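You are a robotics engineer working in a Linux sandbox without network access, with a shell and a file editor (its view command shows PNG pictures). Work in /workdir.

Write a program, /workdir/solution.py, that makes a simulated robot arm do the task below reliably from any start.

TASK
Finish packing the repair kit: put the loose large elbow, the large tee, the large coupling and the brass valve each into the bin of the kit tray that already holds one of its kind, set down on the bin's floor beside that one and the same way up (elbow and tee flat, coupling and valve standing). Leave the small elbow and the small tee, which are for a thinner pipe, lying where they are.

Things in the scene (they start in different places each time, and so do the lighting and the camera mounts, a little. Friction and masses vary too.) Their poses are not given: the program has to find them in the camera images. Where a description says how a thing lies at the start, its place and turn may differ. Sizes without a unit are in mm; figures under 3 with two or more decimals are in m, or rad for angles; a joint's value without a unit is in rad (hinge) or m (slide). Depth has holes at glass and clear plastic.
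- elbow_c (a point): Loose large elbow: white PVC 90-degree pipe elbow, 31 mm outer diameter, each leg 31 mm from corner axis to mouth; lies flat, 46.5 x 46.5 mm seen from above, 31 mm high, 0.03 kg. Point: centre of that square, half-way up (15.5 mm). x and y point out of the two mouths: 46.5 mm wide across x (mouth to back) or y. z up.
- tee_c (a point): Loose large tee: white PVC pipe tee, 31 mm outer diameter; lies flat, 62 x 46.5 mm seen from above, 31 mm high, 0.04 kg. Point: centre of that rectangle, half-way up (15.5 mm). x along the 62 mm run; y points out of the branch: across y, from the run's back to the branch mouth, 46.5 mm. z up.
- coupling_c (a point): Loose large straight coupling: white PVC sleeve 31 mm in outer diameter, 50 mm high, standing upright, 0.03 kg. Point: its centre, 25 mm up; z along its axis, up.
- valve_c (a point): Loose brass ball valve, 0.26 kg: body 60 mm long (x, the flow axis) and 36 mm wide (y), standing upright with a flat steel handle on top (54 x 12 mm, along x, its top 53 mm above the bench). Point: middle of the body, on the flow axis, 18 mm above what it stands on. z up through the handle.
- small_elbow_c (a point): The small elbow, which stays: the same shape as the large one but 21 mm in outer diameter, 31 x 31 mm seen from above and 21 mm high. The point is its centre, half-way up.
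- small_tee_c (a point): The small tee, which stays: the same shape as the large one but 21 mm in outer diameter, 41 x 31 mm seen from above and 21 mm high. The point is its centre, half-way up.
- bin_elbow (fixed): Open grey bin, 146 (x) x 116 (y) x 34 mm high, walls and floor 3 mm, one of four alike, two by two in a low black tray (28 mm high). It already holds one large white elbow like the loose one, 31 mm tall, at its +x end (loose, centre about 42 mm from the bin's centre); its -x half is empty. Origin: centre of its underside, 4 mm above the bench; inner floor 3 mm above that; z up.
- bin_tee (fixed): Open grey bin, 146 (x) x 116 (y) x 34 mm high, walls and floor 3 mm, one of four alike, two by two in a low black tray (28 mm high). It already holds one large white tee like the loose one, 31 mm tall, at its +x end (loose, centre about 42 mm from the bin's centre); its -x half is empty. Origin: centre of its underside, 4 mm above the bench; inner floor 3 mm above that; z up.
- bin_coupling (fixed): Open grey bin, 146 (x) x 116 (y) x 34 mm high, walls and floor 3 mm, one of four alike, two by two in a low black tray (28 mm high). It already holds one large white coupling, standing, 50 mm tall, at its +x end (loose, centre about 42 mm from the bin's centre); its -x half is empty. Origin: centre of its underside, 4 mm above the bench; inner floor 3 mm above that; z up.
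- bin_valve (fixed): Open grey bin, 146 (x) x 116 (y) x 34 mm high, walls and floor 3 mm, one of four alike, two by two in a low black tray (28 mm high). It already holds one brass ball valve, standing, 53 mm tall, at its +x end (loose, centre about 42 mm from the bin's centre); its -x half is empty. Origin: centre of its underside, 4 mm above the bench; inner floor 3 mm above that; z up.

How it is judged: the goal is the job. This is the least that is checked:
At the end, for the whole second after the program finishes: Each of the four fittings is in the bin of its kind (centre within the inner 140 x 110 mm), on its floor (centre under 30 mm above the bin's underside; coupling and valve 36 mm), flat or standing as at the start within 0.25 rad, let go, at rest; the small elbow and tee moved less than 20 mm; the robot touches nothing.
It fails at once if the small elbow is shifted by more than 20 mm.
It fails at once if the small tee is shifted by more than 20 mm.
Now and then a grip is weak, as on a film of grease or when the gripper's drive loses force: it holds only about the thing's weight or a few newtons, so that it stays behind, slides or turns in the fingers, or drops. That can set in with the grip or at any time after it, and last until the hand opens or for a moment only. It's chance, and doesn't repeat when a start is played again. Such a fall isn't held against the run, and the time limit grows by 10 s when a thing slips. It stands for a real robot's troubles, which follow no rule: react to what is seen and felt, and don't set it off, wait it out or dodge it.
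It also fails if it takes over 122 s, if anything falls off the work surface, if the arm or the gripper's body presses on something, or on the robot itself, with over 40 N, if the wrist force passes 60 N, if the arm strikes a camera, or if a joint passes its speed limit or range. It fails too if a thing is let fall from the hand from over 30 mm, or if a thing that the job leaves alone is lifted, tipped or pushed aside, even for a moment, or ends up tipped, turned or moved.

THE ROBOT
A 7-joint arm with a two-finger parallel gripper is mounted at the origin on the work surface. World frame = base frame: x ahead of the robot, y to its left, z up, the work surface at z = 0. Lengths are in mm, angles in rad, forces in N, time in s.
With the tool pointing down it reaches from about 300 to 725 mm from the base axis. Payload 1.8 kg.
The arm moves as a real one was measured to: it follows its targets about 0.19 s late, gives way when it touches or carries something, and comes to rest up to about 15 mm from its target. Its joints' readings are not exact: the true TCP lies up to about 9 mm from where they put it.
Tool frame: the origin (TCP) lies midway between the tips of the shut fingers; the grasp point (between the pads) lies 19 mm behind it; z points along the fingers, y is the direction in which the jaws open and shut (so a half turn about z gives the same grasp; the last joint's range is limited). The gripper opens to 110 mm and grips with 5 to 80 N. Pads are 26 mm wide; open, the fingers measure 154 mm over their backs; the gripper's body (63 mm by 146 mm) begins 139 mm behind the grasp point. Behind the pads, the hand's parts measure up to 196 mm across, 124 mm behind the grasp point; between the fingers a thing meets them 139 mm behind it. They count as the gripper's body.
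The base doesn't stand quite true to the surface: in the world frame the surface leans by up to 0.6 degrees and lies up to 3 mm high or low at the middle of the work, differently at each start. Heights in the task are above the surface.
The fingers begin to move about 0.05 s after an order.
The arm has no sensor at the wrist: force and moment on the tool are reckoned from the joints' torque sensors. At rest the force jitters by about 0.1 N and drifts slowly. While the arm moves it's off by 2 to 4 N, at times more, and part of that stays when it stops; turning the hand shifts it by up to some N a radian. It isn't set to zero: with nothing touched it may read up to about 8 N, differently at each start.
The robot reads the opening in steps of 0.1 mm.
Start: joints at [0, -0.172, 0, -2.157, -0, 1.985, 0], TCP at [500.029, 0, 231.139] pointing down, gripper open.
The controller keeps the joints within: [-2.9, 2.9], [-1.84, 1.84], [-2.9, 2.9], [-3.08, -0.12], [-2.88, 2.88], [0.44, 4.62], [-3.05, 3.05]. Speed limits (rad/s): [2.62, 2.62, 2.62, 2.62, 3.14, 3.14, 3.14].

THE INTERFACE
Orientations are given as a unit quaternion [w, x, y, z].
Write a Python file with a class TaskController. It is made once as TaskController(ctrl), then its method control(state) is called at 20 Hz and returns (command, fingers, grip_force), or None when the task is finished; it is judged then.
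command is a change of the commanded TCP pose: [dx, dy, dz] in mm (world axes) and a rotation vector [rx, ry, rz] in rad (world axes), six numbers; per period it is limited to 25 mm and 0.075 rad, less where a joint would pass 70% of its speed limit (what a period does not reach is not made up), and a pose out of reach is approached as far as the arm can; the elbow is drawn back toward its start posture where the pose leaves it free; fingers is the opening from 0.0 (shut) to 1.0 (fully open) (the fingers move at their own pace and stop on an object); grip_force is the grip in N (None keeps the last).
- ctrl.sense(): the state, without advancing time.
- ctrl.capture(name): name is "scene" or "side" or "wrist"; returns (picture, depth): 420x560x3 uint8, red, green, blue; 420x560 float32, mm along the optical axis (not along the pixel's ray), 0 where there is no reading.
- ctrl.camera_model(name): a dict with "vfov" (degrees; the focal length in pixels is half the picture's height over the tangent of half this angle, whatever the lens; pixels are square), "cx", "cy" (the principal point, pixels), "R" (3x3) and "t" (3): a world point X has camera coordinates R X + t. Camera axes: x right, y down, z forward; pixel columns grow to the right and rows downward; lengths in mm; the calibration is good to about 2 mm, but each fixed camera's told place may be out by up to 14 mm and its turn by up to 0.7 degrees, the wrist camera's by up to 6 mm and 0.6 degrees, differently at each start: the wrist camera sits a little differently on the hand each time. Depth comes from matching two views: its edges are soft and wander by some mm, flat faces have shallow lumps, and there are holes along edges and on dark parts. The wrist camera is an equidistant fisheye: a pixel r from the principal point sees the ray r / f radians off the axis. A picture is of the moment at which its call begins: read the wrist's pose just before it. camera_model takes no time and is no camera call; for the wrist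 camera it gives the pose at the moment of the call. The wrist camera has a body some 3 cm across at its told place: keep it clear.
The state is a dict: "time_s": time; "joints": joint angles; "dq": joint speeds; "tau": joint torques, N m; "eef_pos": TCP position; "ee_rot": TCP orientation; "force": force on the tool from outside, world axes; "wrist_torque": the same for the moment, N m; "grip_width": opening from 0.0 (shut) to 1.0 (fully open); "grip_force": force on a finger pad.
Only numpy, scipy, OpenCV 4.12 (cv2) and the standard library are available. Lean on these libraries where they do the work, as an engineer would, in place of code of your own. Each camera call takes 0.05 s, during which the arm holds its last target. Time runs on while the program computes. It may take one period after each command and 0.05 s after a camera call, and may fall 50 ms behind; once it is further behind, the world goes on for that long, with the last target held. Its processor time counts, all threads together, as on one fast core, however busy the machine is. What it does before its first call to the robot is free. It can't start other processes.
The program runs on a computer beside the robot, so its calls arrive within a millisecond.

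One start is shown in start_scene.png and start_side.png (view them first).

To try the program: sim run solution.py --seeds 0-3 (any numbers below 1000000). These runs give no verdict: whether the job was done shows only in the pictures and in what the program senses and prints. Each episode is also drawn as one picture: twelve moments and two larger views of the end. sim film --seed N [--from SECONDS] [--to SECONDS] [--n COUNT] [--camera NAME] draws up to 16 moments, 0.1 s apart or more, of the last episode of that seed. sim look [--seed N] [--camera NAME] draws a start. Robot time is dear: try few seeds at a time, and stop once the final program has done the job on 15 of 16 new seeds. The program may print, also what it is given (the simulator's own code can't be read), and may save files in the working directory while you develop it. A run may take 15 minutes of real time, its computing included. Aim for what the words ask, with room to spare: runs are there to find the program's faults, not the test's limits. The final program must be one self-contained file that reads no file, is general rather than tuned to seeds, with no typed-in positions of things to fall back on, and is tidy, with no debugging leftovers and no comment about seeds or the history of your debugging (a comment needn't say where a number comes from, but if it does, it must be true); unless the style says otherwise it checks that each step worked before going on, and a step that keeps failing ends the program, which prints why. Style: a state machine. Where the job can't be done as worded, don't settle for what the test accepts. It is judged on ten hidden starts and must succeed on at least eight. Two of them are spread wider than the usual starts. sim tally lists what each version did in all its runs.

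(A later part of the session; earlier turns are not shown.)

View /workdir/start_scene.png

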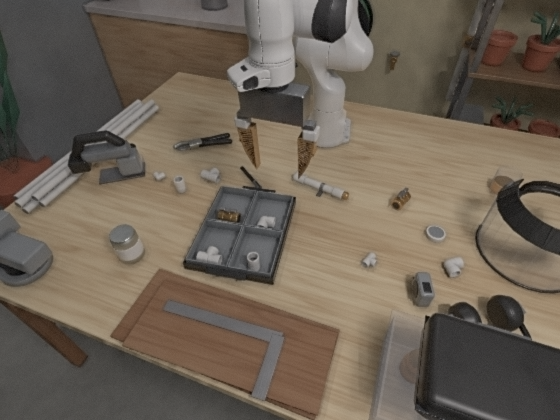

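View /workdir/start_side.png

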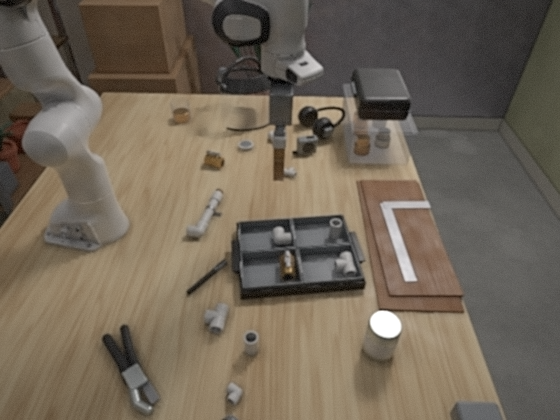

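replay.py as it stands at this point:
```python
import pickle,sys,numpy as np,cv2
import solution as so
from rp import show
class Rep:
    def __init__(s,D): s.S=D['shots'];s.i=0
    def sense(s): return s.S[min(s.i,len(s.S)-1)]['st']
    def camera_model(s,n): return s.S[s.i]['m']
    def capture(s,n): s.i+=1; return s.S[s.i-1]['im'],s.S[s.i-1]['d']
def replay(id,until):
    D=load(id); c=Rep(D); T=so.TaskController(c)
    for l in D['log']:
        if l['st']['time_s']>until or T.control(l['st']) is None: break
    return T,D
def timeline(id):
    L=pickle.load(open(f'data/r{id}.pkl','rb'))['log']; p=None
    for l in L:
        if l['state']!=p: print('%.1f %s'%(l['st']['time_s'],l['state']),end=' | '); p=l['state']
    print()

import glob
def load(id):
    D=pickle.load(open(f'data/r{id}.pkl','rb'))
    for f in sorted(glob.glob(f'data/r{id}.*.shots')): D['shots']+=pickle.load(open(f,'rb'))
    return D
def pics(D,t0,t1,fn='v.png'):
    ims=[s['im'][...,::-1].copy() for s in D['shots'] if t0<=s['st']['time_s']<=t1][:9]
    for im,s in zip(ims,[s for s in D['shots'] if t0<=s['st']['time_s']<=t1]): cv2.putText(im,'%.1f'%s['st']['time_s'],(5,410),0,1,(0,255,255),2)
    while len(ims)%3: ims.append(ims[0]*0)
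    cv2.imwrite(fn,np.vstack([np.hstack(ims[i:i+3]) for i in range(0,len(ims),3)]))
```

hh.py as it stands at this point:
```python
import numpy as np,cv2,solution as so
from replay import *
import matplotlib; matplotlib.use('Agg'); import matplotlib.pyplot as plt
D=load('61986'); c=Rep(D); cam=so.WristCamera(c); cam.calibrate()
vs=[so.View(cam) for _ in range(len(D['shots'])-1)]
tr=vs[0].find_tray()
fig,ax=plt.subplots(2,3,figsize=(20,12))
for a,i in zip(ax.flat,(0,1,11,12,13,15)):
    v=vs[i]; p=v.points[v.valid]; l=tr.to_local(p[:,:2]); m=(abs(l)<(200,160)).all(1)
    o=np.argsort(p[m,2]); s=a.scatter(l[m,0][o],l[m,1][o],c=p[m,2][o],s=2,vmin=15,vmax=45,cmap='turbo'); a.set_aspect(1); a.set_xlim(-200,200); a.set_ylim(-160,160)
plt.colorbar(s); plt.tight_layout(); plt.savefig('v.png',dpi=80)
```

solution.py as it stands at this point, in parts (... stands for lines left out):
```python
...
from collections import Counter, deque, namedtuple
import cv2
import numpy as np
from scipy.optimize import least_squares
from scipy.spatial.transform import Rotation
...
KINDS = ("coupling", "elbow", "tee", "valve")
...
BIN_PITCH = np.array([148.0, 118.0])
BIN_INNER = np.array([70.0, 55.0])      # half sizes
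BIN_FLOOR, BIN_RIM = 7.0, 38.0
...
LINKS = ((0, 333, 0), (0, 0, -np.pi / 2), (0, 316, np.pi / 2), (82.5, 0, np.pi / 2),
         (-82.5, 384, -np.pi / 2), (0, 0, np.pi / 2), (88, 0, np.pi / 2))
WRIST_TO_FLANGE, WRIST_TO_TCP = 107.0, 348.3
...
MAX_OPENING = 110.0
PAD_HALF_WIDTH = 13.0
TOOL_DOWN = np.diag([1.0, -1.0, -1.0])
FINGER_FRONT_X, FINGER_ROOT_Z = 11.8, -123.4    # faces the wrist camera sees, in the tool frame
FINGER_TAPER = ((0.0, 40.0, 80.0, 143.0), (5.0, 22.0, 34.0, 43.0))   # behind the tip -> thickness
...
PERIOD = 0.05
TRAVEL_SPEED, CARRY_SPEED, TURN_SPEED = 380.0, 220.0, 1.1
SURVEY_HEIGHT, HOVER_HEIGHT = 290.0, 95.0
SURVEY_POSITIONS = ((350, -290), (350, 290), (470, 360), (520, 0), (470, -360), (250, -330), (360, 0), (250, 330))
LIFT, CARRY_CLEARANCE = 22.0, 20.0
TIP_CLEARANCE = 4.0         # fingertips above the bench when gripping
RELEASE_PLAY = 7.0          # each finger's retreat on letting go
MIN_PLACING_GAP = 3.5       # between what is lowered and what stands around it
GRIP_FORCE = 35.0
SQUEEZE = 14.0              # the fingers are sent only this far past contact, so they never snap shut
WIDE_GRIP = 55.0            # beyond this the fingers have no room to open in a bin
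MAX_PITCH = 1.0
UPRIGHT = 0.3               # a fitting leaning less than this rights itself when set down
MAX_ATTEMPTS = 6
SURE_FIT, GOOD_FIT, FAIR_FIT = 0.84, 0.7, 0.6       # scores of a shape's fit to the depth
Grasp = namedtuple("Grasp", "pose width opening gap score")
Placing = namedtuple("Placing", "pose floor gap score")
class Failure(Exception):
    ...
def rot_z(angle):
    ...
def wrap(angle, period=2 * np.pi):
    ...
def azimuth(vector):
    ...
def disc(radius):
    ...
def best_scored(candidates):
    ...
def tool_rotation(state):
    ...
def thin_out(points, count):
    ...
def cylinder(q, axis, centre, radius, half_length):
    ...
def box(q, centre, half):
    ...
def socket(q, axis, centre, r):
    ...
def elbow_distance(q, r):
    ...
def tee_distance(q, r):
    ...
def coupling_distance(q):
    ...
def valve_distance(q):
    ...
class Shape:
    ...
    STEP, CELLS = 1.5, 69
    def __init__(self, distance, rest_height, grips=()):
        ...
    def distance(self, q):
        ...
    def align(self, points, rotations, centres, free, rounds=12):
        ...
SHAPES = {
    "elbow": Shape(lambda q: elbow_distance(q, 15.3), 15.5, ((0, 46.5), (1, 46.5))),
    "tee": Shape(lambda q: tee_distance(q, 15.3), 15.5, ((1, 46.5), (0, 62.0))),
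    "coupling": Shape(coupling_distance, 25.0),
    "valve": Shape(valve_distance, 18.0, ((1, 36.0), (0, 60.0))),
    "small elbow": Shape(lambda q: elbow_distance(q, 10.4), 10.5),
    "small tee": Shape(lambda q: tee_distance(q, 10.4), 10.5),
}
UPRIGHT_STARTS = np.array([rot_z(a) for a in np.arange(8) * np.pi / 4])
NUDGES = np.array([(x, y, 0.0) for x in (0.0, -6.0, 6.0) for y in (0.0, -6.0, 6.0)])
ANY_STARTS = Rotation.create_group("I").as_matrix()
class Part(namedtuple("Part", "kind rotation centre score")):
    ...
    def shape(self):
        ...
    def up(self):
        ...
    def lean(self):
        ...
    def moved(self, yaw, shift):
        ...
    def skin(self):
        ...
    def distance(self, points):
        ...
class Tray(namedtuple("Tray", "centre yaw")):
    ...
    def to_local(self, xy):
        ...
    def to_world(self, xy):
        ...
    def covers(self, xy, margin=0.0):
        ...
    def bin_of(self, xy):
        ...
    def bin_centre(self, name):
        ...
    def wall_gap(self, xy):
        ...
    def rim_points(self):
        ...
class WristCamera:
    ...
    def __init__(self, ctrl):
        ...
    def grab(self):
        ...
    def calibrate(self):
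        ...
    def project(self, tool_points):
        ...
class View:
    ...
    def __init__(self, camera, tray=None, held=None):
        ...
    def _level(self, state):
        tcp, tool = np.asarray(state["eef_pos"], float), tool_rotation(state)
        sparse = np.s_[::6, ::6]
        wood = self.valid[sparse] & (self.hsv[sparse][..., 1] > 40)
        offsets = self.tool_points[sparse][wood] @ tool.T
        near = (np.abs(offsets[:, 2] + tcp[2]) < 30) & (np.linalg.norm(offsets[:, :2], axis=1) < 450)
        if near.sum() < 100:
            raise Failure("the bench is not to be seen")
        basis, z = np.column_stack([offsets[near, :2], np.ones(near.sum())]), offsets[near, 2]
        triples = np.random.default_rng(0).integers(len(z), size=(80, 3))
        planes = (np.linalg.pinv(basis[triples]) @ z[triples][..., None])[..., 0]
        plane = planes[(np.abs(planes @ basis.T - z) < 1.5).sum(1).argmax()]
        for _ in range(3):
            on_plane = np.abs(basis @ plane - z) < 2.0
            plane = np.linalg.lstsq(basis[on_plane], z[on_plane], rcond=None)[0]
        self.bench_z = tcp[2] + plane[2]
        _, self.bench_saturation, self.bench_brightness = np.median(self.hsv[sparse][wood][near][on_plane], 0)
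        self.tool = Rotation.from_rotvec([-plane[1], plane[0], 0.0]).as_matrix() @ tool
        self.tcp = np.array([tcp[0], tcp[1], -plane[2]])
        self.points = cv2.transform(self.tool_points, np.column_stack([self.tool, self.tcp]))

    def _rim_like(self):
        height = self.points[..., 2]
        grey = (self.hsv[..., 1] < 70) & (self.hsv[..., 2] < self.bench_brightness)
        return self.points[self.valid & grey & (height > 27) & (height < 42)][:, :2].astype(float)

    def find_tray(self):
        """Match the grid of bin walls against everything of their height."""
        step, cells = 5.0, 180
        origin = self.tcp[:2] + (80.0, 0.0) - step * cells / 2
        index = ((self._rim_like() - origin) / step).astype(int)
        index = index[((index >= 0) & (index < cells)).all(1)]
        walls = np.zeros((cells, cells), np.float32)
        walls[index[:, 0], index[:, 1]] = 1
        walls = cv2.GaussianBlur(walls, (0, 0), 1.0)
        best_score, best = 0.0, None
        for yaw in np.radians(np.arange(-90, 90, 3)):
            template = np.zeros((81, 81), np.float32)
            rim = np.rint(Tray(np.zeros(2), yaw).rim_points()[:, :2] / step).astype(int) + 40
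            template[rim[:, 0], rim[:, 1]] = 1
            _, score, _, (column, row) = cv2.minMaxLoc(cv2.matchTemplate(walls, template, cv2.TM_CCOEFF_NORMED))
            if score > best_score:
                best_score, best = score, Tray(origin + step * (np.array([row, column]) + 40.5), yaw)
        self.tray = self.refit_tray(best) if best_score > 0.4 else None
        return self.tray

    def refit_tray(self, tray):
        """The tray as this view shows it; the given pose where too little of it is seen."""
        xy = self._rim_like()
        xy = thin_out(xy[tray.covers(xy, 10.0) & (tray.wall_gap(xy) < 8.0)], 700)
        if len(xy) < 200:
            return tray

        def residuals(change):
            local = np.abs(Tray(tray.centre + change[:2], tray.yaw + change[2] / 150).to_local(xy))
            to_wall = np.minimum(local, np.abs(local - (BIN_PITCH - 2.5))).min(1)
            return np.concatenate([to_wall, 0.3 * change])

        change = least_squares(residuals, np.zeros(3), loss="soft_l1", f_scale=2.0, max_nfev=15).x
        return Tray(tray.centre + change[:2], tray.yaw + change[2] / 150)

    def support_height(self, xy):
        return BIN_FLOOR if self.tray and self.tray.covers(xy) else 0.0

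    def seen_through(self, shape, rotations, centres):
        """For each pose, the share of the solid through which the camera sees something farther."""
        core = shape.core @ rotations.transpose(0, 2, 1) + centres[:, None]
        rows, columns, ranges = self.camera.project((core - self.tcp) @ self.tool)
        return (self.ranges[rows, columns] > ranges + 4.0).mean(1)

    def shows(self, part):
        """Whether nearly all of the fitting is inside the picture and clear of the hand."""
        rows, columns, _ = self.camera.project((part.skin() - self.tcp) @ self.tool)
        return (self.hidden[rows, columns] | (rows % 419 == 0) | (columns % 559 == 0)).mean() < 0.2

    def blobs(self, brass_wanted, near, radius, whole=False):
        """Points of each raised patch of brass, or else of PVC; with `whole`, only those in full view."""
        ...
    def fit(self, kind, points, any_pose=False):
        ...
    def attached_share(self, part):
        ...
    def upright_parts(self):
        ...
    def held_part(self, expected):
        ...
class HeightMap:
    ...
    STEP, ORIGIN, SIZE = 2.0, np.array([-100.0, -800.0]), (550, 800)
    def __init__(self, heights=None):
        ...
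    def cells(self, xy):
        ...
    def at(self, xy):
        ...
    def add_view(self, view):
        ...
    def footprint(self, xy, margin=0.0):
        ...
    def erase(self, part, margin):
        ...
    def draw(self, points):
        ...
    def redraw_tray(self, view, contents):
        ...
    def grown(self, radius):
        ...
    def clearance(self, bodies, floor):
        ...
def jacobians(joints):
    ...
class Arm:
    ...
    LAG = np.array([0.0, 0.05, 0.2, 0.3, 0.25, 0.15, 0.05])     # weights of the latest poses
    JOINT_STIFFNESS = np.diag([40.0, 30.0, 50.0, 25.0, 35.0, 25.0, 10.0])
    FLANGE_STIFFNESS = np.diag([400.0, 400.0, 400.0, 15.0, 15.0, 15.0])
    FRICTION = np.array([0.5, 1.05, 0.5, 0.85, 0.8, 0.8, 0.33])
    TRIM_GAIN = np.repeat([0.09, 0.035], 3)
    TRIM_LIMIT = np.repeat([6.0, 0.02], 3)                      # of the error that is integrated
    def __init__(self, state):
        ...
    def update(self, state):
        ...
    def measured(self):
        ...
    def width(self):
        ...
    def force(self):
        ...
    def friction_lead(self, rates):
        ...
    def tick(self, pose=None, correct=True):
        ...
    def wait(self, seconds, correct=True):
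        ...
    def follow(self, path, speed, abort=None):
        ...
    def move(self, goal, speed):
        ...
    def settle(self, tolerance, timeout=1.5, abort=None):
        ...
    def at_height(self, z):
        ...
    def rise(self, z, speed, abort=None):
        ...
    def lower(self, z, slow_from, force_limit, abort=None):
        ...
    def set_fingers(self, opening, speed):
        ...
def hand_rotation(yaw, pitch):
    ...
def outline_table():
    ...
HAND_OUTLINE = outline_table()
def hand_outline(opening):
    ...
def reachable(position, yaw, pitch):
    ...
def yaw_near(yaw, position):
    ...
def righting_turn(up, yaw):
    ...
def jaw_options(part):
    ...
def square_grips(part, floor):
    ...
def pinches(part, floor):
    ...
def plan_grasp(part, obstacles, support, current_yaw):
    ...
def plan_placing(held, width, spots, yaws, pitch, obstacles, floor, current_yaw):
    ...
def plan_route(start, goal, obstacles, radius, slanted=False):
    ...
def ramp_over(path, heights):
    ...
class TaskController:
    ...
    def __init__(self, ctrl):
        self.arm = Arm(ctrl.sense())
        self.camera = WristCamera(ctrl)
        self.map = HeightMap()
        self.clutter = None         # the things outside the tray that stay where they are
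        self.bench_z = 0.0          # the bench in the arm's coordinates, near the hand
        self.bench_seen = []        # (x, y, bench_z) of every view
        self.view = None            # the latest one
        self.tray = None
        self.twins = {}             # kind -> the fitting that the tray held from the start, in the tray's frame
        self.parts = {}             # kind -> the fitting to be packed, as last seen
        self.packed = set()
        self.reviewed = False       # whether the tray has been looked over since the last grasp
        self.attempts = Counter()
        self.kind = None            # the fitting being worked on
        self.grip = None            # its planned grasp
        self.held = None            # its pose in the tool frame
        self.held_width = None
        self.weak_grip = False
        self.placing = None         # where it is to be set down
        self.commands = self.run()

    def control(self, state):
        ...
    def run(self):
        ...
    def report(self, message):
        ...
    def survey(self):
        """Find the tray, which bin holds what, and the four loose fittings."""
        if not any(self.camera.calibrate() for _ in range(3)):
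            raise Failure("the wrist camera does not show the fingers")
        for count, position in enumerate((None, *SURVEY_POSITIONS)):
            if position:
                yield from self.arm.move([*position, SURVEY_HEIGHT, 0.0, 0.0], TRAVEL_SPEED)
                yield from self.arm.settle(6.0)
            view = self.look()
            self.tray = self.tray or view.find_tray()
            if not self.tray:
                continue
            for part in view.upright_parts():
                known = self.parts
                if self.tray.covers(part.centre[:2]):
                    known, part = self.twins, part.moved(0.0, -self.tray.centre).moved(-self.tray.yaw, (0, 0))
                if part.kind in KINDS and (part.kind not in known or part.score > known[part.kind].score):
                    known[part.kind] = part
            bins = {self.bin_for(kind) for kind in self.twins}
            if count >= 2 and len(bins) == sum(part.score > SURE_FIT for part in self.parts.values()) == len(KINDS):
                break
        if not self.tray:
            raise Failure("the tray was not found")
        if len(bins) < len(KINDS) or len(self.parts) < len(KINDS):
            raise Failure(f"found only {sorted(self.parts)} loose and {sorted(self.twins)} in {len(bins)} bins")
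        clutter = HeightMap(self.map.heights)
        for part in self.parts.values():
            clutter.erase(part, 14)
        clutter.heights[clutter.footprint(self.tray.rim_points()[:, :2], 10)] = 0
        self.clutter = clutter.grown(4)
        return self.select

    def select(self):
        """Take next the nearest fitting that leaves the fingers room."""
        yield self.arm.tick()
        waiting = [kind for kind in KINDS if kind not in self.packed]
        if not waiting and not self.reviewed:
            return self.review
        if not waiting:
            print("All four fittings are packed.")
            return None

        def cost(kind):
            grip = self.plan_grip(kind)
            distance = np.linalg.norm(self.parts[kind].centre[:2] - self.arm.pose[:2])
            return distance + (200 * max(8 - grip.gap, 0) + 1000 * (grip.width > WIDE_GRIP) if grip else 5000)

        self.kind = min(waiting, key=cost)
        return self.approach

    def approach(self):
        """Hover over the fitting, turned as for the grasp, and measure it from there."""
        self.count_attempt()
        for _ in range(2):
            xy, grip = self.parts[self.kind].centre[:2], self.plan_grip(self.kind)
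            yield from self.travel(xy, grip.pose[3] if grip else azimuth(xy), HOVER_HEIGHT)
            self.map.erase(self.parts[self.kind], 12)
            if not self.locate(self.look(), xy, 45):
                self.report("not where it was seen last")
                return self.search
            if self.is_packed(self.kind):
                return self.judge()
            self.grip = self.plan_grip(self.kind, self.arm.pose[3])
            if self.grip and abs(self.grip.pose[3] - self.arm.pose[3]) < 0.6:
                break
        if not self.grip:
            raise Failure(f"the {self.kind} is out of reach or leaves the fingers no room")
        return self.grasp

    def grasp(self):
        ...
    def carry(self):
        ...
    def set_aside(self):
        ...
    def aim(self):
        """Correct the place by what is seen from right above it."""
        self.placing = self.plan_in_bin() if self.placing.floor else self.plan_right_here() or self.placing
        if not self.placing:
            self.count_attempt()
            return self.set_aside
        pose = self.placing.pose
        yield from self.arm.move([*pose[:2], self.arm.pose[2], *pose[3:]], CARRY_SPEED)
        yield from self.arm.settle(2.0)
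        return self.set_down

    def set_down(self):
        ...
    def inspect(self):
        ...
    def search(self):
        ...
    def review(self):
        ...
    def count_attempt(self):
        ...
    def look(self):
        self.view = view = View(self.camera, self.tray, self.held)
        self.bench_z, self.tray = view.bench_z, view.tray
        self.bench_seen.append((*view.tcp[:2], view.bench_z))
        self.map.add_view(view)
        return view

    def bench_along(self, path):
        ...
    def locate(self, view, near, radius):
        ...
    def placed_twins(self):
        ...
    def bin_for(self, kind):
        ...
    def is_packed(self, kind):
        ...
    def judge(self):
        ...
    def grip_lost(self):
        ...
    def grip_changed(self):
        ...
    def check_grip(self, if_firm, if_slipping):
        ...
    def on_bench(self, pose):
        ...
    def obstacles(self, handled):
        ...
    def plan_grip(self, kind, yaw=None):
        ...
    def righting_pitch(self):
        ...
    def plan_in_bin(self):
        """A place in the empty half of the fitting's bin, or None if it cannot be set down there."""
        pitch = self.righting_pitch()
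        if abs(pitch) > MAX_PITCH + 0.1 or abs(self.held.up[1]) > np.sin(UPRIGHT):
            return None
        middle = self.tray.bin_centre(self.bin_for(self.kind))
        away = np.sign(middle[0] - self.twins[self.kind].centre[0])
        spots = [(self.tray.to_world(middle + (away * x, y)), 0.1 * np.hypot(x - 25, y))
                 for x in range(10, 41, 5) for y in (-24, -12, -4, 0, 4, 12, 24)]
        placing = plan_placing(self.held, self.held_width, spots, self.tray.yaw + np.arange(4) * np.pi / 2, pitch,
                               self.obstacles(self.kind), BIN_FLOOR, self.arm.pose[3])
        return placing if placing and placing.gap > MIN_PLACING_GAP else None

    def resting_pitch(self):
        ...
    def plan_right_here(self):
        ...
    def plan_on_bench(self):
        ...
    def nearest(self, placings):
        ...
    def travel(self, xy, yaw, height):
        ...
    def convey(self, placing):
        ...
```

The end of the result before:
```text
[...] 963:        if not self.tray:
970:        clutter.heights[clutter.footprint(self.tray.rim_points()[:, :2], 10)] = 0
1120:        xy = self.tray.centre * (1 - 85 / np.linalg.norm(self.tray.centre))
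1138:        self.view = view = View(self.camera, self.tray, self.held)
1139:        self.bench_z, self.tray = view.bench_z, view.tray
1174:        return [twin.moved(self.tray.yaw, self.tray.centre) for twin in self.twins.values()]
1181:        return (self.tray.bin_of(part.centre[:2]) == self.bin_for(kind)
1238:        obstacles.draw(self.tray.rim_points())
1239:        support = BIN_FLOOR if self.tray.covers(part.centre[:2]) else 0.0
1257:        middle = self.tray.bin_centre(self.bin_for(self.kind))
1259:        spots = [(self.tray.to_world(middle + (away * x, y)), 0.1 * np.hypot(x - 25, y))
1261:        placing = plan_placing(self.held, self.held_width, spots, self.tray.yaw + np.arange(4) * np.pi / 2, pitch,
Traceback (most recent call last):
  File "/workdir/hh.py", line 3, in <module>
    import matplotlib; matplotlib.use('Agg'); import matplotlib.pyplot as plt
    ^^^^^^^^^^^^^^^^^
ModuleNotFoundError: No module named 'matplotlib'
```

```bash
cd /workdir && cat > hh.py <<'E'
import numpy as np,cv2,solution as so
from replay import *
D=load('61986'); c=Rep(D); cam=so.WristCamera(c); cam.calibrate()
vs=[so.View(cam) for _ in range(len(D['shots'])-1)]
tr=vs[0].find_tray(); ims=[]
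for i in (0,1,11,12,13,15):
    v=vs[i]; p=v.points[v.valid]; l=tr.to_local(p[:,:2]); m=(abs(l)<(199,159)).all(1)
    H=np.full((200,160),-99,np.float32); ix=((l[m]+(200,160))/2).astype(int); np.maximum.at(H,(ix[:,0],ix[:,1]),p[m,2])
    im=cv2.applyColorMap((np.clip((H-15)/30,0,1)*255).astype(np.uint8),cv2.COLORMAP_TURBO); im[H<-50]=255
    ims.append(cv2.resize(im,None,fx=3,fy=3,interpolation=0))
cv2.imwrite('v.png',np.vstack([np.hstack(ims[:3]),np.hstack(ims[3:])]))
E
python3 hh.py
```

View /workdir/v.png

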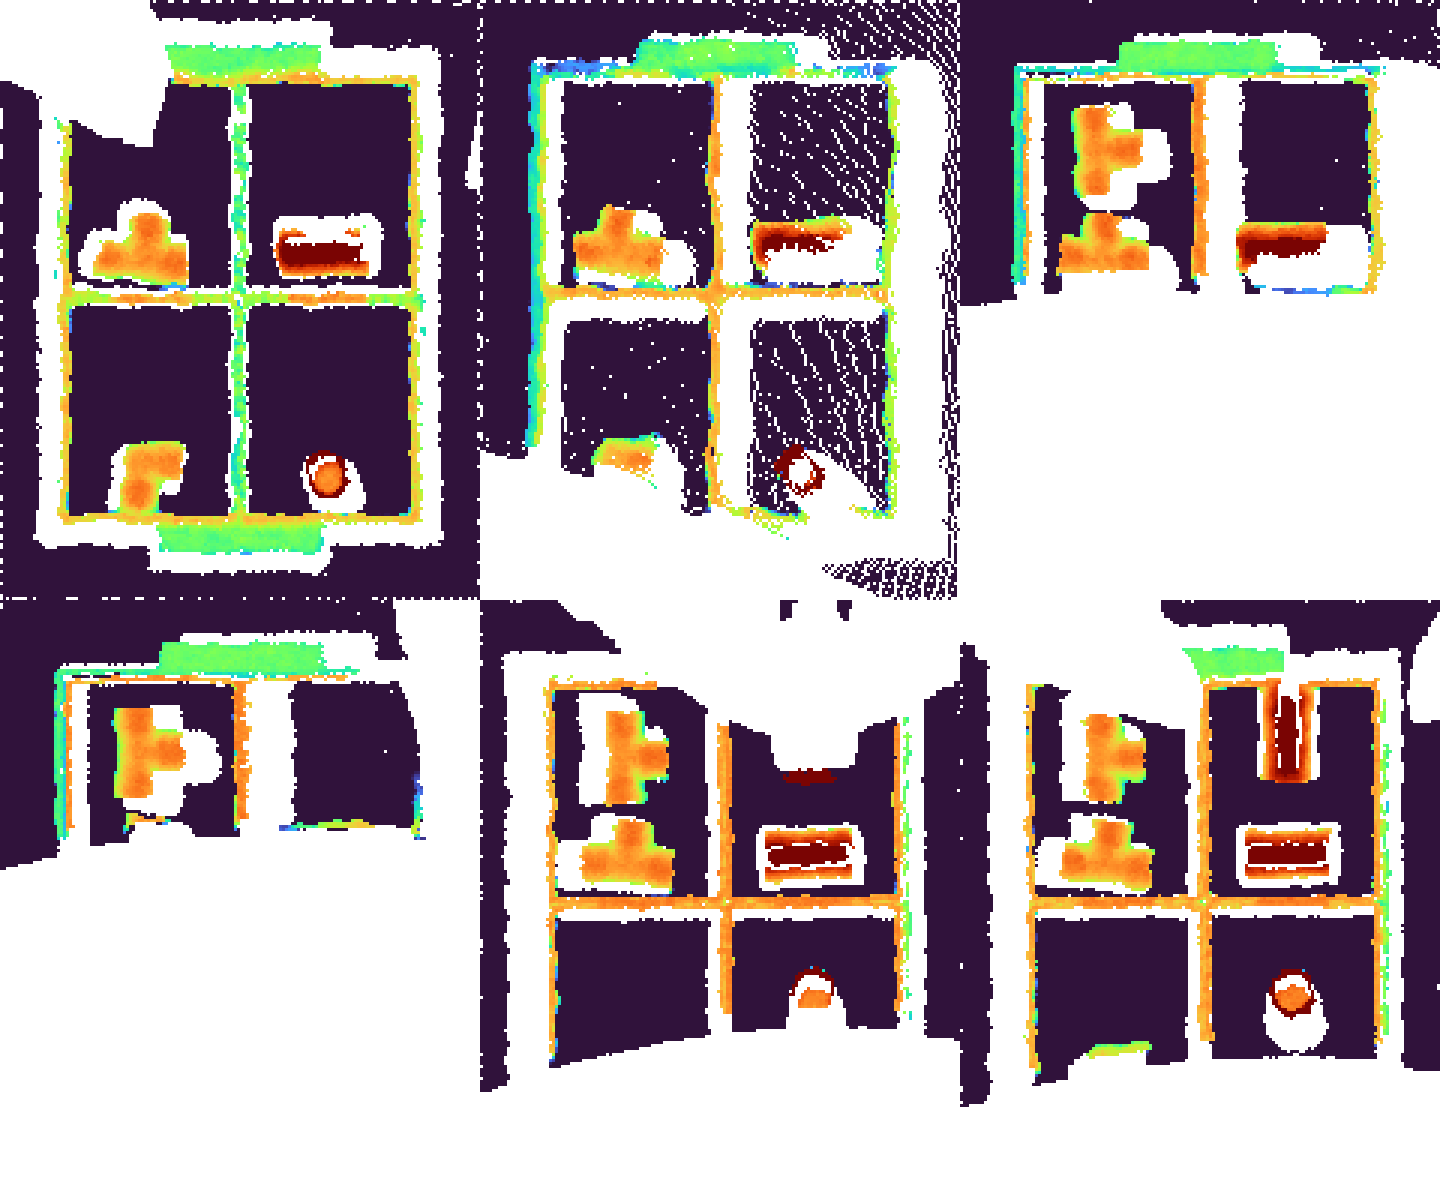

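```bash
cd /workdir && python3 - <<'E'
s=open('solution.py').read()
def r(a,b):
    global s
    assert s.count(a)==1,a
    s=s.replace(a,b)
r("""    def _rim_like(self):
        height = self.points[..., 2]
        grey = (self.hsv[..., 1] < 70) & (self.hsv[..., 2] < self.bench_brightness)
        return self.points[self.valid & grey & (height > 27) & (height < 42)][:, :2].astype(float)
""","""    def _rim_like(self, lowest):
        height = self.points[..., 2]
        grey = (self.hsv[..., 1] < 70) & (self.hsv[..., 2] < self.bench_brightness)
        return self.points[self.valid & grey & (height > lowest) & (height < BIN_RIM + 4)][:, :2].astype(float)
""")
r("((self._rim_like() - origin) / step)","((self._rim_like(BIN_RIM - 11) - origin) / step)")
a=s.index("    def refit_tray"); b=s.index("    def support_height")
s=s[:a]+'''    def refit_tray(self, tray):
        """The tray as this view shows it, near the given pose; that pose where too little of it is seen."""
        local = tray.to_local(self._rim_like(BIN_RIM - 5.5))        # above the tray's own edge and handles
        local = local[(np.abs(local) < BIN_PITCH + 20).all(1)]
        _, one_per_cell = np.unique(np.rint(local / 3) @ (1000, 1), return_index=True)
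        local = local[one_per_cell]

        def off_walls(changes):
            """Distances from the nearest wall across x and across y; a change's turn is in mm at 150 mm."""
            moved = np.abs(local - changes[..., None, :2] + changes[..., None, 2:] / 150 * local[:, ::-1] * (1, -1))
            return np.minimum(moved, np.abs(moved - (BIN_PITCH - 2.5)))

        changes = np.array([(shift, shift, turn) for turn in (-6.0, -3.0, 0.0, 3.0, 6.0) for shift in range(-18, 19, 2)])
        votes = np.exp(-(off_walls(changes) / 3.5) ** 2).sum(1) - 0.6 * np.abs(changes[:, :2])
        votes, changes = votes.reshape(5, -1, 2), changes.reshape(5, -1, 3)
        turn = votes.max(1).sum(1).argmax()
        change = np.array([*changes[turn, votes[turn].argmax(0), 0], changes[turn, 0, 2]])
        on_walls = off_walls(change) < 5.0
        if on_walls.sum(0).min() < 70:
            return tray
        local = local[on_walls.any(1)]
        change = least_squares(lambda change: np.append(off_walls(change).min(1), 0.3 * change), change,
                               loss="soft_l1", f_scale=2.0, max_nfev=15).x
        return Tray(tray.to_world(change[:2]), tray.yaw + change[2] / 150)

'''+s[b:]
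r("""        self.tray = None
        self.twins""","""        self.surveyed_tray = None
        self.tray = None            # as the latest view shows it: the arm's errors differ from pose to pose
        self.twins""")
r("""            self.tray = self.tray or view.find_tray()
""","""            if not self.tray:
                self.tray = self.surveyed_tray = view.find_tray()
""")
r("View(self.camera, self.tray, self.held)","View(self.camera, self.surveyed_tray, self.held)")
open('solution.py','w').write(s)
E
cat > te.py <<'E'
import sys,time,glob,numpy as np,cv2,solution as so, solution_prev as sp
from replay import *
np.set_printoptions(precision=1,suppress=True,linewidth=200)
ids=sys.argv[1:] or sorted({f[6:11] for f in glob.glob('data/*.shots')})
def q(v,tr):
    xy=v._rim_like(33); xy=xy[tr.covers(xy,15)]
    if not len(xy): return 0,0
    l=np.abs(tr.to_local(xy)); d=np.minimum(l,abs(l-(so.BIN_PITCH-2.5))).min(1)
    return len(xy),(d<3.5).mean()
tiles=[]
for id in ids:
    D=load(id); c=Rep(D); cam=so.WristCamera(c); cam.calibrate(); anchor=None; mx=np.zeros(3); nf=0; T=[]; qs=[]
    while c.i<len(c.S):
        st=c.S[c.i]['st']; l=min(D['log'],key=lambda l:abs(l['st']['time_s']-st['time_s']))
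        held=so.Part('tee',np.eye(3),np.array([0,0,-15.]),1) if l['held'] else None
        v=so.View(cam,None,held)
        if anchor is None: anchor=v.find_tray(); continue
        t=time.process_time(); tr=v.refit_tray(anchor); T.append(time.process_time()-t)
        d=np.array([*anchor.to_local(tr.centre),(tr.yaw-anchor.yaw)*150]); mx=np.maximum(mx,abs(d))
        over=anchor.covers(v.tcp[:2])
        n,share=q(v,tr)
        if over: qs.append(share)
        if (over and (tr is anchor or share<0.5)) or abs(d).max()>13:
            print('  ',id,'%.1f'%st['time_s'],'over' if over else '','anchor' if tr is anchor else '',d,n,'%.2f'%share)
            im=cv2.cvtColor(v.hsv,cv2.COLOR_HSV2BGR); r,cc,_=cam.project((tr.rim_points()-v.tcp)@v.tool)
            for a,b in zip(r,cc): cv2.circle(im,(int(b),int(a)),1,(0,0,255),-1)
            cv2.putText(im,'%s %.1f'%(id,st['time_s']),(5,410),0,1,(0,255,255),2); tiles.append(cv2.resize(im,None,fx=.75,fy=.75))
    print(id,anchor.centre,'%.2f'%anchor.yaw,'max change',mx,'n',len(T),'ms %.0f'%(1000*max(T)),'min share over %.2f'%min(qs or [0]))
tiles=tiles[:16]
if tiles:
    while len(tiles)%4: tiles.append(tiles[0]*0)
    cv2.imwrite('v.png',np.vstack([np.hstack(tiles[i:i+4]) for i in range(0,len(tiles),4)]))
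E
OMP_NUM_THREADS=1 python3 te.py
```

```text
01611 [600.2 -17.4] 0.11 max change [7.4 5.7 2.1] n 23 ms 11 min share over 0.55
01627 [595.5 -12.6] 0.14 max change [4.8 5.9 1.7] n 20 ms 9 min share over 0.73
   07704 38.8 over  [0.6 2.9 0.9] 9539 0.50
07704 [518.4  28.9] -0.19 max change [5.7 9.4 1.4] n 20 ms 10 min share over 0.50
08883 [600. -12.] 0.04 max change [6.7 2.5 1. ] n 10 ms 8 min share over 0.66
   15811 17.6 over  [1.9 3.3 0.3] 8202 0.49
   15811 77.4 over  [-0.9 -1.1 -1. ] 3377 0.31
15811 [573.1   7.3] -0.17 max change [3.5 7.6 1.8] n 35 ms 10 min share over 0.31
16705 [584.8  17.3] -0.11 max change [6.5 9.6 2.4] n 41 ms 13 min share over 0.66
   29267 67.3 over anchor [0. 0. 0.] 183 0.00
   29267 70.7 over anchor [0. 0. 0.] 374 0.00
29267 [588.7  11.8] -0.19 max change [3.4 9.6 2.4] n 32 ms 11 min share over 0.00
   35993 89.9 over  [1.  2.8 1.5] 8018 0.48
35993 [575.5  18.6] -0.19 max change [2.3 5.7 2.1] n 32 ms 11 min share over 0.48
41948 [526.  -16.6] 0.11 max change [3.6 6.6 1.8] n 27 ms 11 min share over 0.54
   45538 104.2   [ 2.6 16.4  3.3] 2261 0.82
45538 [604.5 -22.6] -0.14 max change [ 6.2 16.4  3.3] n 42 ms 10 min share over 0.57
53341 [544.6  -4.2] 0.07 max change [7.8 4.1 1.9] n 35 ms 10 min share over 0.53
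   57138 110.5 over  [ 0.5 -0.6  0.8] 6415 0.38
   57138 116.3 over  [-0.4 -1.2  0.5] 4339 0.49
57138 [539.2 -67.5] 0.01 max change [ 6.7 12.7  3. ] n 40 ms 10 min share over 0.38
57903 [566.1  19.4] -0.13 max change [3.4 5.5 1.5] n 21 ms 11 min share over 0.59
61986 [551.7 -21.4] 0.14 max change [4.6 6.3 1.8] n 20 ms 10 min share over 0.54
   84836 42.5 over  [0.2 3.3 0.9] 7872 0.48
84836 [600.3  14.8] -0.10 max change [3.7 5.4 1.8] n 19 ms 11 min share over 0.48
88560 [596.5 -27.8] -0.05 max change [ 2.5 10.6  2.6] n 36 ms 11 min share over 0.58
   93405 22.4 over  [-0.2  1.   0.9] 6230 0.49
   93405 106.6 over  [-1.3 -0.2  0.8] 5292 0.47
   93405 110.8 over  [-0.6 -0.1  0.5] 7532 0.47
   93405 112.2 over  [ 0.2  0.2 -0.4] 4202 0.47
93405 [596.4   2.1] -0.16 max change [4.5 8.  2.3] n 41 ms 10 min share over 0.47
97377 [542.9 110.2] -0.07 max change [4.9 8.9 2.5] n 27 ms 8 min share over 0.62
```

View /workdir/v.png

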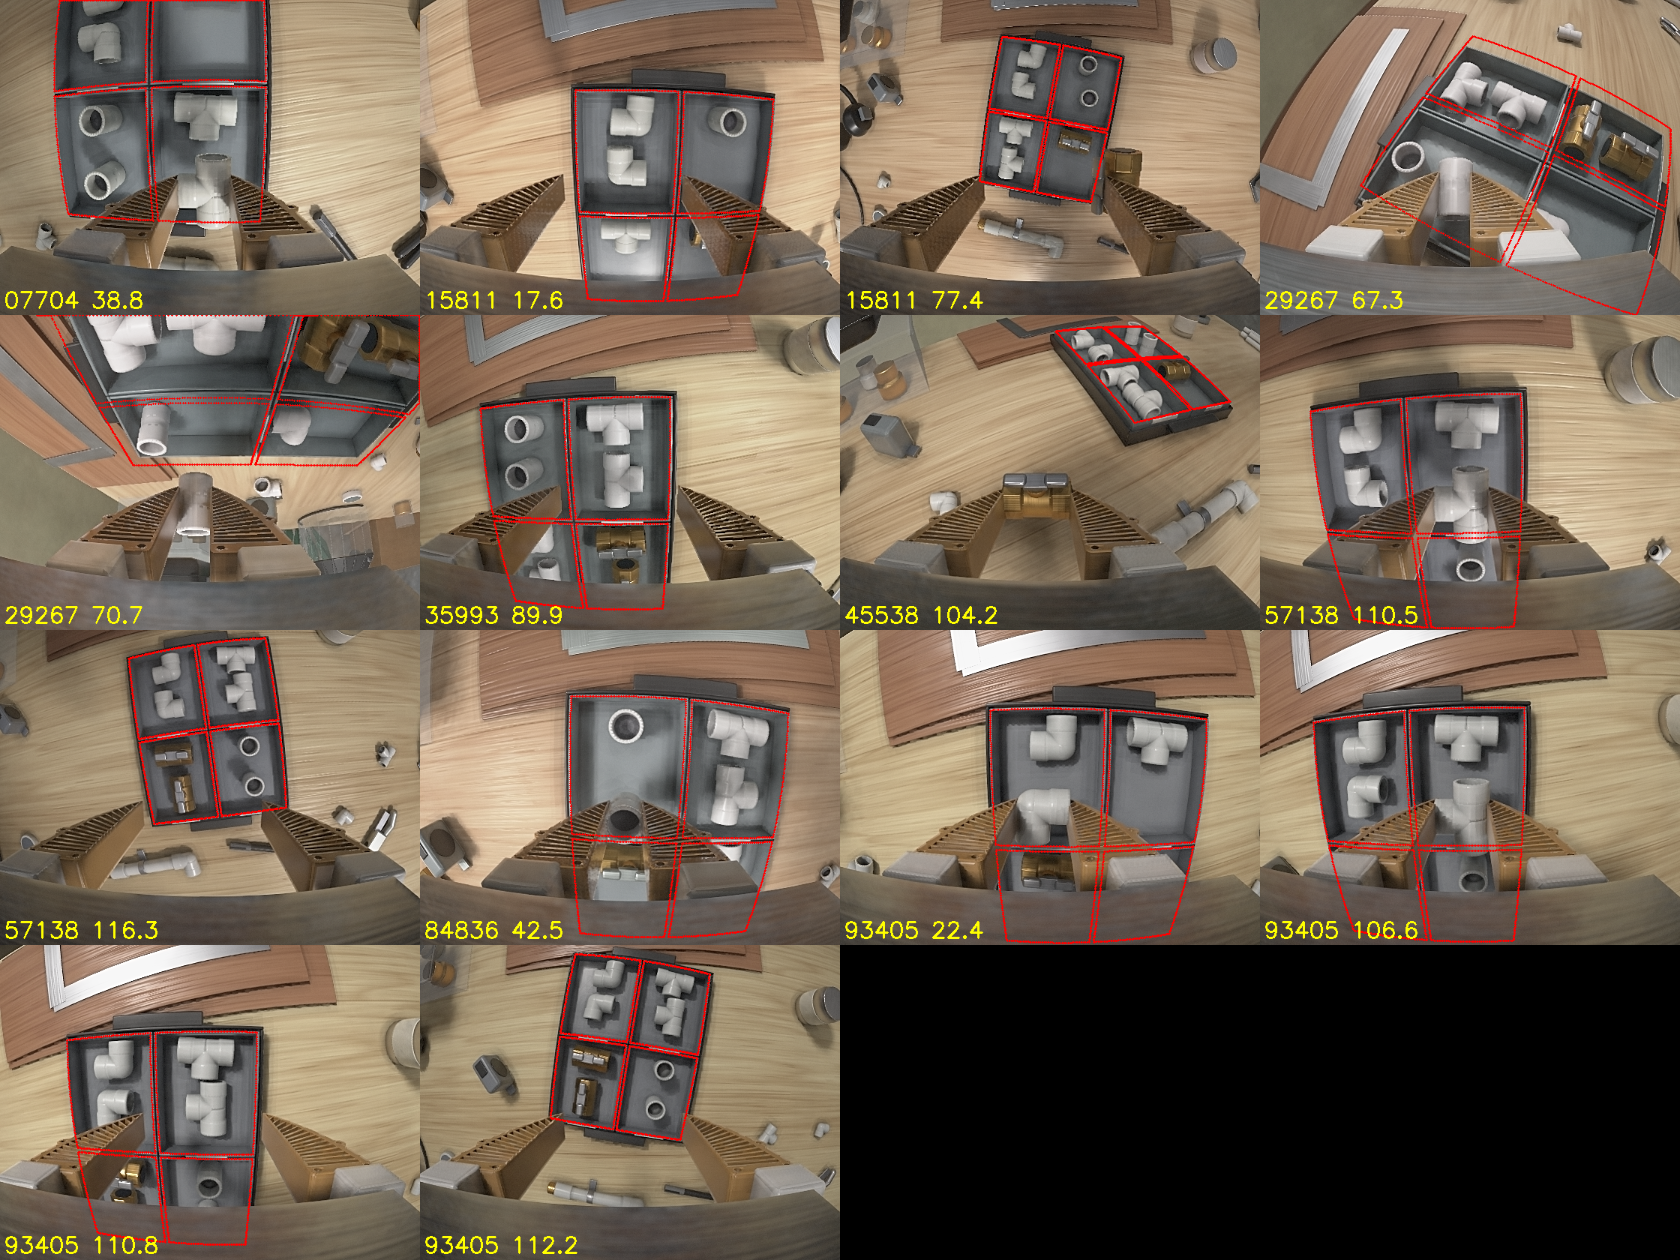

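```bash
cd /workdir && cat > le.py <<'E'
import sys,time,glob,numpy as np,cv2,solution as so
from replay import *
from scipy.spatial.transform import Rotation as R
np.set_printoptions(precision=1,suppress=True,linewidth=200)
ids=sys.argv[1:] or sorted({f[6:11] for f in glob.glob('data/*.shots')})
for id in ids:
    D=load(id); c=Rep(D); cam=so.WristCamera(c); cam.calibrate(); rows=[]
    while c.i<len(c.S):
        st=c.S[c.i]['st']; l=min(D['log'],key=lambda l:abs(l['st']['time_s']-st['time_s']))
        held=so.Part('tee',np.eye(3),np.array([0,0,-15.]),1) if l['held'] else None
        v=so.View(cam,None,held)
        tilt=R.from_matrix(v.tool@so.tool_rotation(st).T).magnitude()
        rows.append((st['time_s'],*v.tcp,l['pose'][4],v.bench_z,tilt*1000,v.bench_saturation,v.bench_brightness))
    A=np.array(rows); print(id,'bench %.1f..%.1f first %.1f'%(A[:,5].min(),A[:,5].max(),A[0,5]),'tilt max %.0f med %.0f'%(A[:,6].max(),np.median(A[:,6])),'sat',A[:,7].min(),A[:,7].max())
    for a in A[(abs(A[:,5]-A[0,5])>6)|(A[:,6]>30)]: print('     ',a)
E
OMP_NUM_THREADS=1 python3 le.py
```

```text
01611 bench 2.7..6.0 first 4.0 tilt max 37 med 26 sat 71.0 77.0
      [   2.1  350.  -291.6  284.3    0.     6.    32.4   73.   145. ]
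      [  51.9  296.9 -202.4  117.7    0.     5.1   30.2   74.   151. ]
      [  53.7  227.9 -248.6  165.9    0.     5.8   32.9   73.   149. ]
      [  55.9  332.9 -157.4  215.5    0.     4.8   35.7   74.   154. ]
      [  57.8  262.2 -246.   262.7    0.     5.9   37.4   74.   148. ]
01627 bench 1.1..5.7 first 3.8 tilt max 31 med 24 sat 69.0 73.0
      [  4.8 349.3 292.1 287.4   0.    1.2  31.   72.  133. ]
07704 bench 0.5..4.8 first 2.8 tilt max 39 med 31 sat 69.0 75.0
      [  0.1 500.6  -0.  228.9  -0.    2.8  36.6  73.  153. ]
      [   2.   350.  -291.6  287.1    0.     3.2   38.6   70.   143. ]
      [  4.7 349.3 292.1 287.9   0.    0.7  35.5  70.  137. ]
      [  6.7 420.5 306.9  94.8   0.    0.7  31.3  70.  138. ]
      [ 16.4 582.9  81.9  92.2   0.    2.6  31.   74.  168. ]
      [  18.8  289.1 -333.6   96.6    0.     2.    33.3   70.   141. ]
      [  21.9  295.5 -334.2   35.3    0.     1.7   30.5   70.   150. ]
      [ 42.8 407.6  -9.9  92.7   0.    1.3  31.   70.  172. ]
      [  45.6  582.9 -372.6   89.8    0.     4.8   35.3   72.   137. ]
      [  48.   580.  -374.6   95.2    0.     4.8   32.    74.   131. ]
      [  51.4  579.5 -373.3   27.2    0.     4.5   31.    75.   145. ]
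      [ 54.1 551.6 -40.4  62.2   0.    2.6  31.2  73.  182. ]
      [ 58.1 560.3 -40.8  92.8   0.    2.9  32.1  74.  173. ]
      [ 59.5 438.2  22.  223.1   0.    2.1  37.   71.  152. ]
08883 bench -2.0..4.2 first 1.5 tilt max 34 med 28 sat 67.0 73.0
      [  0.1 500.6  -0.  230.2  -0.    1.5  33.2  72.  151. ]
      [   2.   350.  -291.6  289.3    0.     0.9   32.2   71.   143. ]
      [  4.7 349.3 292.1 290.6   0.   -2.   34.1  72.  140. ]
15811 bench 3.6..8.3 first 6.4 tilt max 33 med 25 sat 76.0 80.0
      [  4.6 349.3 292.1 283.8   0.    4.8  31.6  80.  149. ]
      [ 81.6 349.  292.1 286.8   0.    5.   32.2  79.  152. ]
      [ 83.9 472.7 359.7 288.8   0.    7.2  32.7  79.  159. ]
      [ 86.2 248.4 327.4 291.1   0.    4.3  32.9  80.  144. ]
16705 bench 1.6..8.5 first 4.9 tilt max 24 med 19 sat 76.0 81.0
29267 bench -0.2..17.1 first 2.9 tilt max 25 med 11 sat 71.0 105.0
      [ 67.3 668.9  67.5  30.   -0.6  17.1  25.1  92.  150.5]
      [ 70.7 663.9  65.8  96.7   1.   10.4   1.2 105.  174. ]
35993 bench -0.6..4.8 first 2.1 tilt max 34 med 26 sat 70.0 75.0
      [  4.6 349.3 292.1 287.    0.    1.6  33.9  73.  141. ]
41948 bench 2.5..3.8 first 3.0 tilt max 34 med 25 sat 69.0 74.0
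      [   2.   350.  -291.6  286.8    0.     3.4   33.6   72.   148. ]
45538 bench 1.4..6.6 first 2.9 tilt max 21 med 13 sat 75.0 80.0
53341 bench 0.8..3.8 first 2.4 tilt max 31 med 25 sat 68.0 71.0
      [   2.   350.  -291.6  286.6    0.     3.6   31.2   71.   141. ]
      [  36.   474.  -203.8   81.6    0.5    0.8   31.    68.   163. ]
57138 bench 0.6..7.2 first 5.3 tilt max 34 med 23 sat 74.0 77.0
      [ 43.2 435.1 214.3  98.9   0.    3.2  34.5  76.  126. ]
      [ 46.8 440.1 217.8  27.2   0.    3.2  30.6  77.  139. ]
57903 bench -0.3..6.7 first 3.2 tilt max 30 med 25 sat 70.0 75.0
      [  4.7 349.3 292.1 288.9   0.   -0.3  30.1  74.  142. ]
      [  6.4 472.  364.2 289.2   0.    1.3  30.2  75.  151. ]
      [ 10.8 445.4 288.1  94.8   0.    2.2  30.4  75.  136. ]
61986 bench -0.7..2.1 first 0.7 tilt max 30 med 23 sat 78.0 80.0
84836 bench 2.1..5.2 first 2.4 tilt max 29 med 23 sat 73.0 79.0
88560 bench -2.0..6.5 first 4.1 tilt max 25 med 19 sat 63.0 71.0
      [  67.3  539.7 -225.4   85.2    0.8   -2.    21.3   63.   161. ]
93405 bench 2.2..6.5 first 4.3 tilt max 39 med 26 sat 75.0 79.0
      [  0.1 500.6   0.  227.4  -0.    4.3  33.1  76.  157. ]
      [   2.   350.  -291.6  283.7    0.     6.5   39.1   76.   141. ]
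      [  28.5  543.3 -282.4   93.8    0.     6.1   33.7   76.   141. ]
      [  31.8  543.4 -282.    35.2    0.     6.3   31.5   75.   137. ]
      [  32.2  539.9 -277.6   30.3    0.     6.3   31.6   75.   137. ]
      [  35.8  535.8 -265.3   92.2    0.     6.1   33.7   76.   144. ]
      [  36.2  538.3 -268.4   96.     0.     6.1   33.6   76.   143. ]
      [  39.3  541.5 -270.1   35.2    0.     6.2   31.5   75.   139. ]
      [110.8 640.  -64.7  92.3   0.    4.6  30.8  75.  188. ]
      [112.2 512.8  -0.2 222.5   0.    4.3  33.1  77.  161. ]
97377 bench 3.2..8.6 first 7.2 tilt max 35 med 25 sat 69.0 74.0
      [  0.1 500.6   0.  224.5  -0.    7.2  30.2  70.  164. ]
      [   2.   350.  -291.6  281.8    0.     8.5   34.6   70.   147. ]
      [ 25.3 424.7  63.4  96.9   0.8   3.2  35.   69.  195. ]
      [ 68.2 314.2  65.9 190.9   0.    6.4  30.6  70.  149. ]
```

```bash
cd /workdir && python3 - <<'E'
s=open('solution.py').read()
def r(a,b):
    global s
    assert s.count(a)==1,a
    s=s.replace(a,b)
r("""        triples = np.random.default_rng(0).integers(len(z), size=(80, 3))
        planes = (np.linalg.pinv(basis[triples]) @ z[triples][..., None])[..., 0]
        plane = planes[(np.abs(planes @ basis.T - z) < 1.5).sum(1).argmax()]
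""","""        triples = np.random.default_rng(0).integers(len(z), size=(400, 3))
        planes = (np.linalg.pinv(basis[triples]) @ z[triples][..., None])[..., 0]
        above = thin_out(z, 500) - planes @ thin_out(basis, 500).T
        # Boards lying on the bench are flat wood too, but only the bench has no wood below it.
        plane = planes[((np.abs(above) < 1.5).sum(1) - 8 * (above < -4).sum(1)).argmax()]
""")
r("""        self.placing = None         # where it is to be set down
""","""        self.placing = None         # where it is to be set down
        self.blocked = []           # places where it met something on the way down
""")
r("""            self.count_attempt()
            yield from arm.rise(arm.pose[2] + 15, CARRY_SPEED)
""","""            self.count_attempt()
            self.blocked.append(pose[:2] + (hand_rotation(*pose[3:]) @ self.held.centre)[:2])
            yield from arm.rise(arm.pose[2] + 15, CARRY_SPEED)
""")
r("""        self.kind = min(waiting, key=cost)
""","""        self.kind, self.blocked = min(waiting, key=cost), []
""")
r("""                 for x in range(10, 41, 5) for y in (-24, -12, -4, 0, 4, 12, 24)]
""","""                 for x in range(10, 41, 5) for y in (-24, -12, -4, 0, 4, 12, 24)]
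        spots = [(xy, cost + 15 * sum(np.linalg.norm(xy - place) < 9 for place in self.blocked)) for xy, cost in spots]
""")
r("""        changes = np.array([(shift, shift, turn) for turn in (-6.0, -3.0, 0.0, 3.0, 6.0) for shift in range(-18, 19, 2)])
        votes = np.exp(-(off_walls(changes) / 3.5) ** 2).sum(1) - 0.6 * np.abs(changes[:, :2])
        votes, changes = votes.reshape(5, -1, 2), changes.reshape(5, -1, 3)
        turn = votes.max(1).sum(1).argmax()
        change = np.array([*changes[turn, votes[turn].argmax(0), 0], changes[turn, 0, 2]])
""","""        # For each turn, the walls of either direction vote for their own shift.
        shifts, turns = np.arange(-18.0, 19.0, 2.0), np.arange(-6.0, 7.0, 3.0)
        changes = np.array([[(shift, shift, turn) for shift in shifts] for turn in turns])
        votes = np.exp(-(off_walls(changes) / 3.5) ** 2).sum(2) - 0.6 * np.abs(shifts[:, None])
        best = votes.max(1).sum(1).argmax()
        change = np.append(shifts[votes[best].argmax(0)], turns[best])
""")
r("""                self.tray = self.surveyed_tray = view.find_tray()
""","""                self.tray = self.surveyed_tray = view.find_tray()
""")
open('solution.py','w').write(s)
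E
sed -i 's/|(A\[:,6\]>30)/|(A[:,6]>42)/' le.py; OMP_NUM_THREADS=1 python3 le.py;  OMP_NUM_THREADS=1 python3 te.py | grep -v "over  \["; awk 'length>120{print FILENAME": "FNR": "length}' solution.py
```

```text
01611 bench 2.7..6.0 first 4.0 tilt max 37 med 26 sat 71.0 77.0
01627 bench 1.1..5.7 first 3.8 tilt max 31 med 24 sat 69.0 73.0
07704 bench 0.5..4.8 first 2.8 tilt max 39 med 31 sat 69.0 75.0
08883 bench -2.0..4.2 first 1.5 tilt max 34 med 28 sat 67.0 73.0
15811 bench 3.6..8.3 first 6.4 tilt max 33 med 25 sat 76.0 80.0
16705 bench 1.6..8.5 first 4.9 tilt max 24 med 19 sat 76.0 81.0
29267 bench -2.1..5.8 first 2.9 tilt max 25 med 11 sat 71.0 76.0
35993 bench -0.6..4.8 first 2.1 tilt max 34 med 26 sat 70.0 75.0
41948 bench 2.5..3.8 first 3.0 tilt max 34 med 25 sat 69.0 74.0
45538 bench 1.4..6.6 first 2.9 tilt max 21 med 13 sat 75.0 80.0
53341 bench 0.8..3.8 first 2.4 tilt max 31 med 25 sat 68.0 71.0
57138 bench 0.6..7.2 first 5.3 tilt max 34 med 23 sat 74.0 77.0
57903 bench -0.3..6.7 first 3.2 tilt max 30 med 25 sat 70.0 75.0
61986 bench -0.7..2.1 first 0.7 tilt max 30 med 23 sat 78.0 80.0
84836 bench 2.1..5.2 first 2.4 tilt max 29 med 23 sat 73.0 79.0
88560 bench -2.0..6.5 first 4.1 tilt max 25 med 19 sat 63.0 71.0
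      [  67.3  539.7 -225.4   85.2    0.8   -2.    21.3   63.   161. ]
93405 bench 2.2..6.5 first 4.3 tilt max 39 med 26 sat 75.0 79.0
97377 bench 3.2..8.6 first 7.2 tilt max 35 med 25 sat 69.0 74.0
01611 [600.2 -17.4] 0.11 max change [7.4 5.7 2.1] n 23 ms 11 min share over 0.55
01627 [595.5 -12.6] 0.14 max change [4.8 5.9 1.7] n 20 ms 11 min share over 0.73
07704 [518.4  28.9] -0.19 max change [5.7 9.4 1.4] n 20 ms 10 min share over 0.50
08883 [600. -12.] 0.04 max change [6.7 2.5 1. ] n 10 ms 9 min share over 0.66
15811 [573.1   7.3] -0.17 max change [3.5 7.6 1.8] n 35 ms 11 min share over 0.31
16705 [584.8  17.3] -0.11 max change [6.5 9.6 2.4] n 41 ms 11 min share over 0.66
29267 [588.7  11.8] -0.19 max change [4.6 9.6 2.4] n 32 ms 10 min share over 0.61
35993 [575.5  18.6] -0.19 max change [2.3 5.7 2.1] n 32 ms 11 min share over 0.48
41948 [526.  -16.6] 0.11 max change [3.6 6.6 1.8] n 27 ms 11 min share over 0.54
   45538 104.2   [ 2.6 16.4  3.3] 2261 0.82
45538 [604.5 -22.6] -0.14 max change [ 6.2 16.4  3.3] n 42 ms 12 min share over 0.57
53341 [544.6  -4.2] 0.07 max change [7.8 4.1 1.9] n 35 ms 11 min share over 0.53
57138 [539.2 -67.5] 0.01 max change [ 6.7 12.7  3. ] n 40 ms 10 min share over 0.38
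57903 [566.1  19.4] -0.13 max change [3.4 5.5 1.5] n 21 ms 10 min share over 0.59
61986 [551.7 -21.4] 0.14 max change [4.6 6.3 1.8] n 20 ms 11 min share over 0.54
84836 [600.3  14.8] -0.10 max change [3.7 5.4 1.8] n 19 ms 12 min share over 0.48
88560 [596.5 -27.8] -0.05 max change [ 2.5 10.6  2.6] n 36 ms 11 min share over 0.58
93405 [596.4   2.1] -0.16 max change [4.5 8.  2.3] n 41 ms 9 min share over 0.47
97377 [542.9 110.2] -0.07 max change [4.9 8.9 2.5] n 27 ms 10 min share over 0.62
```

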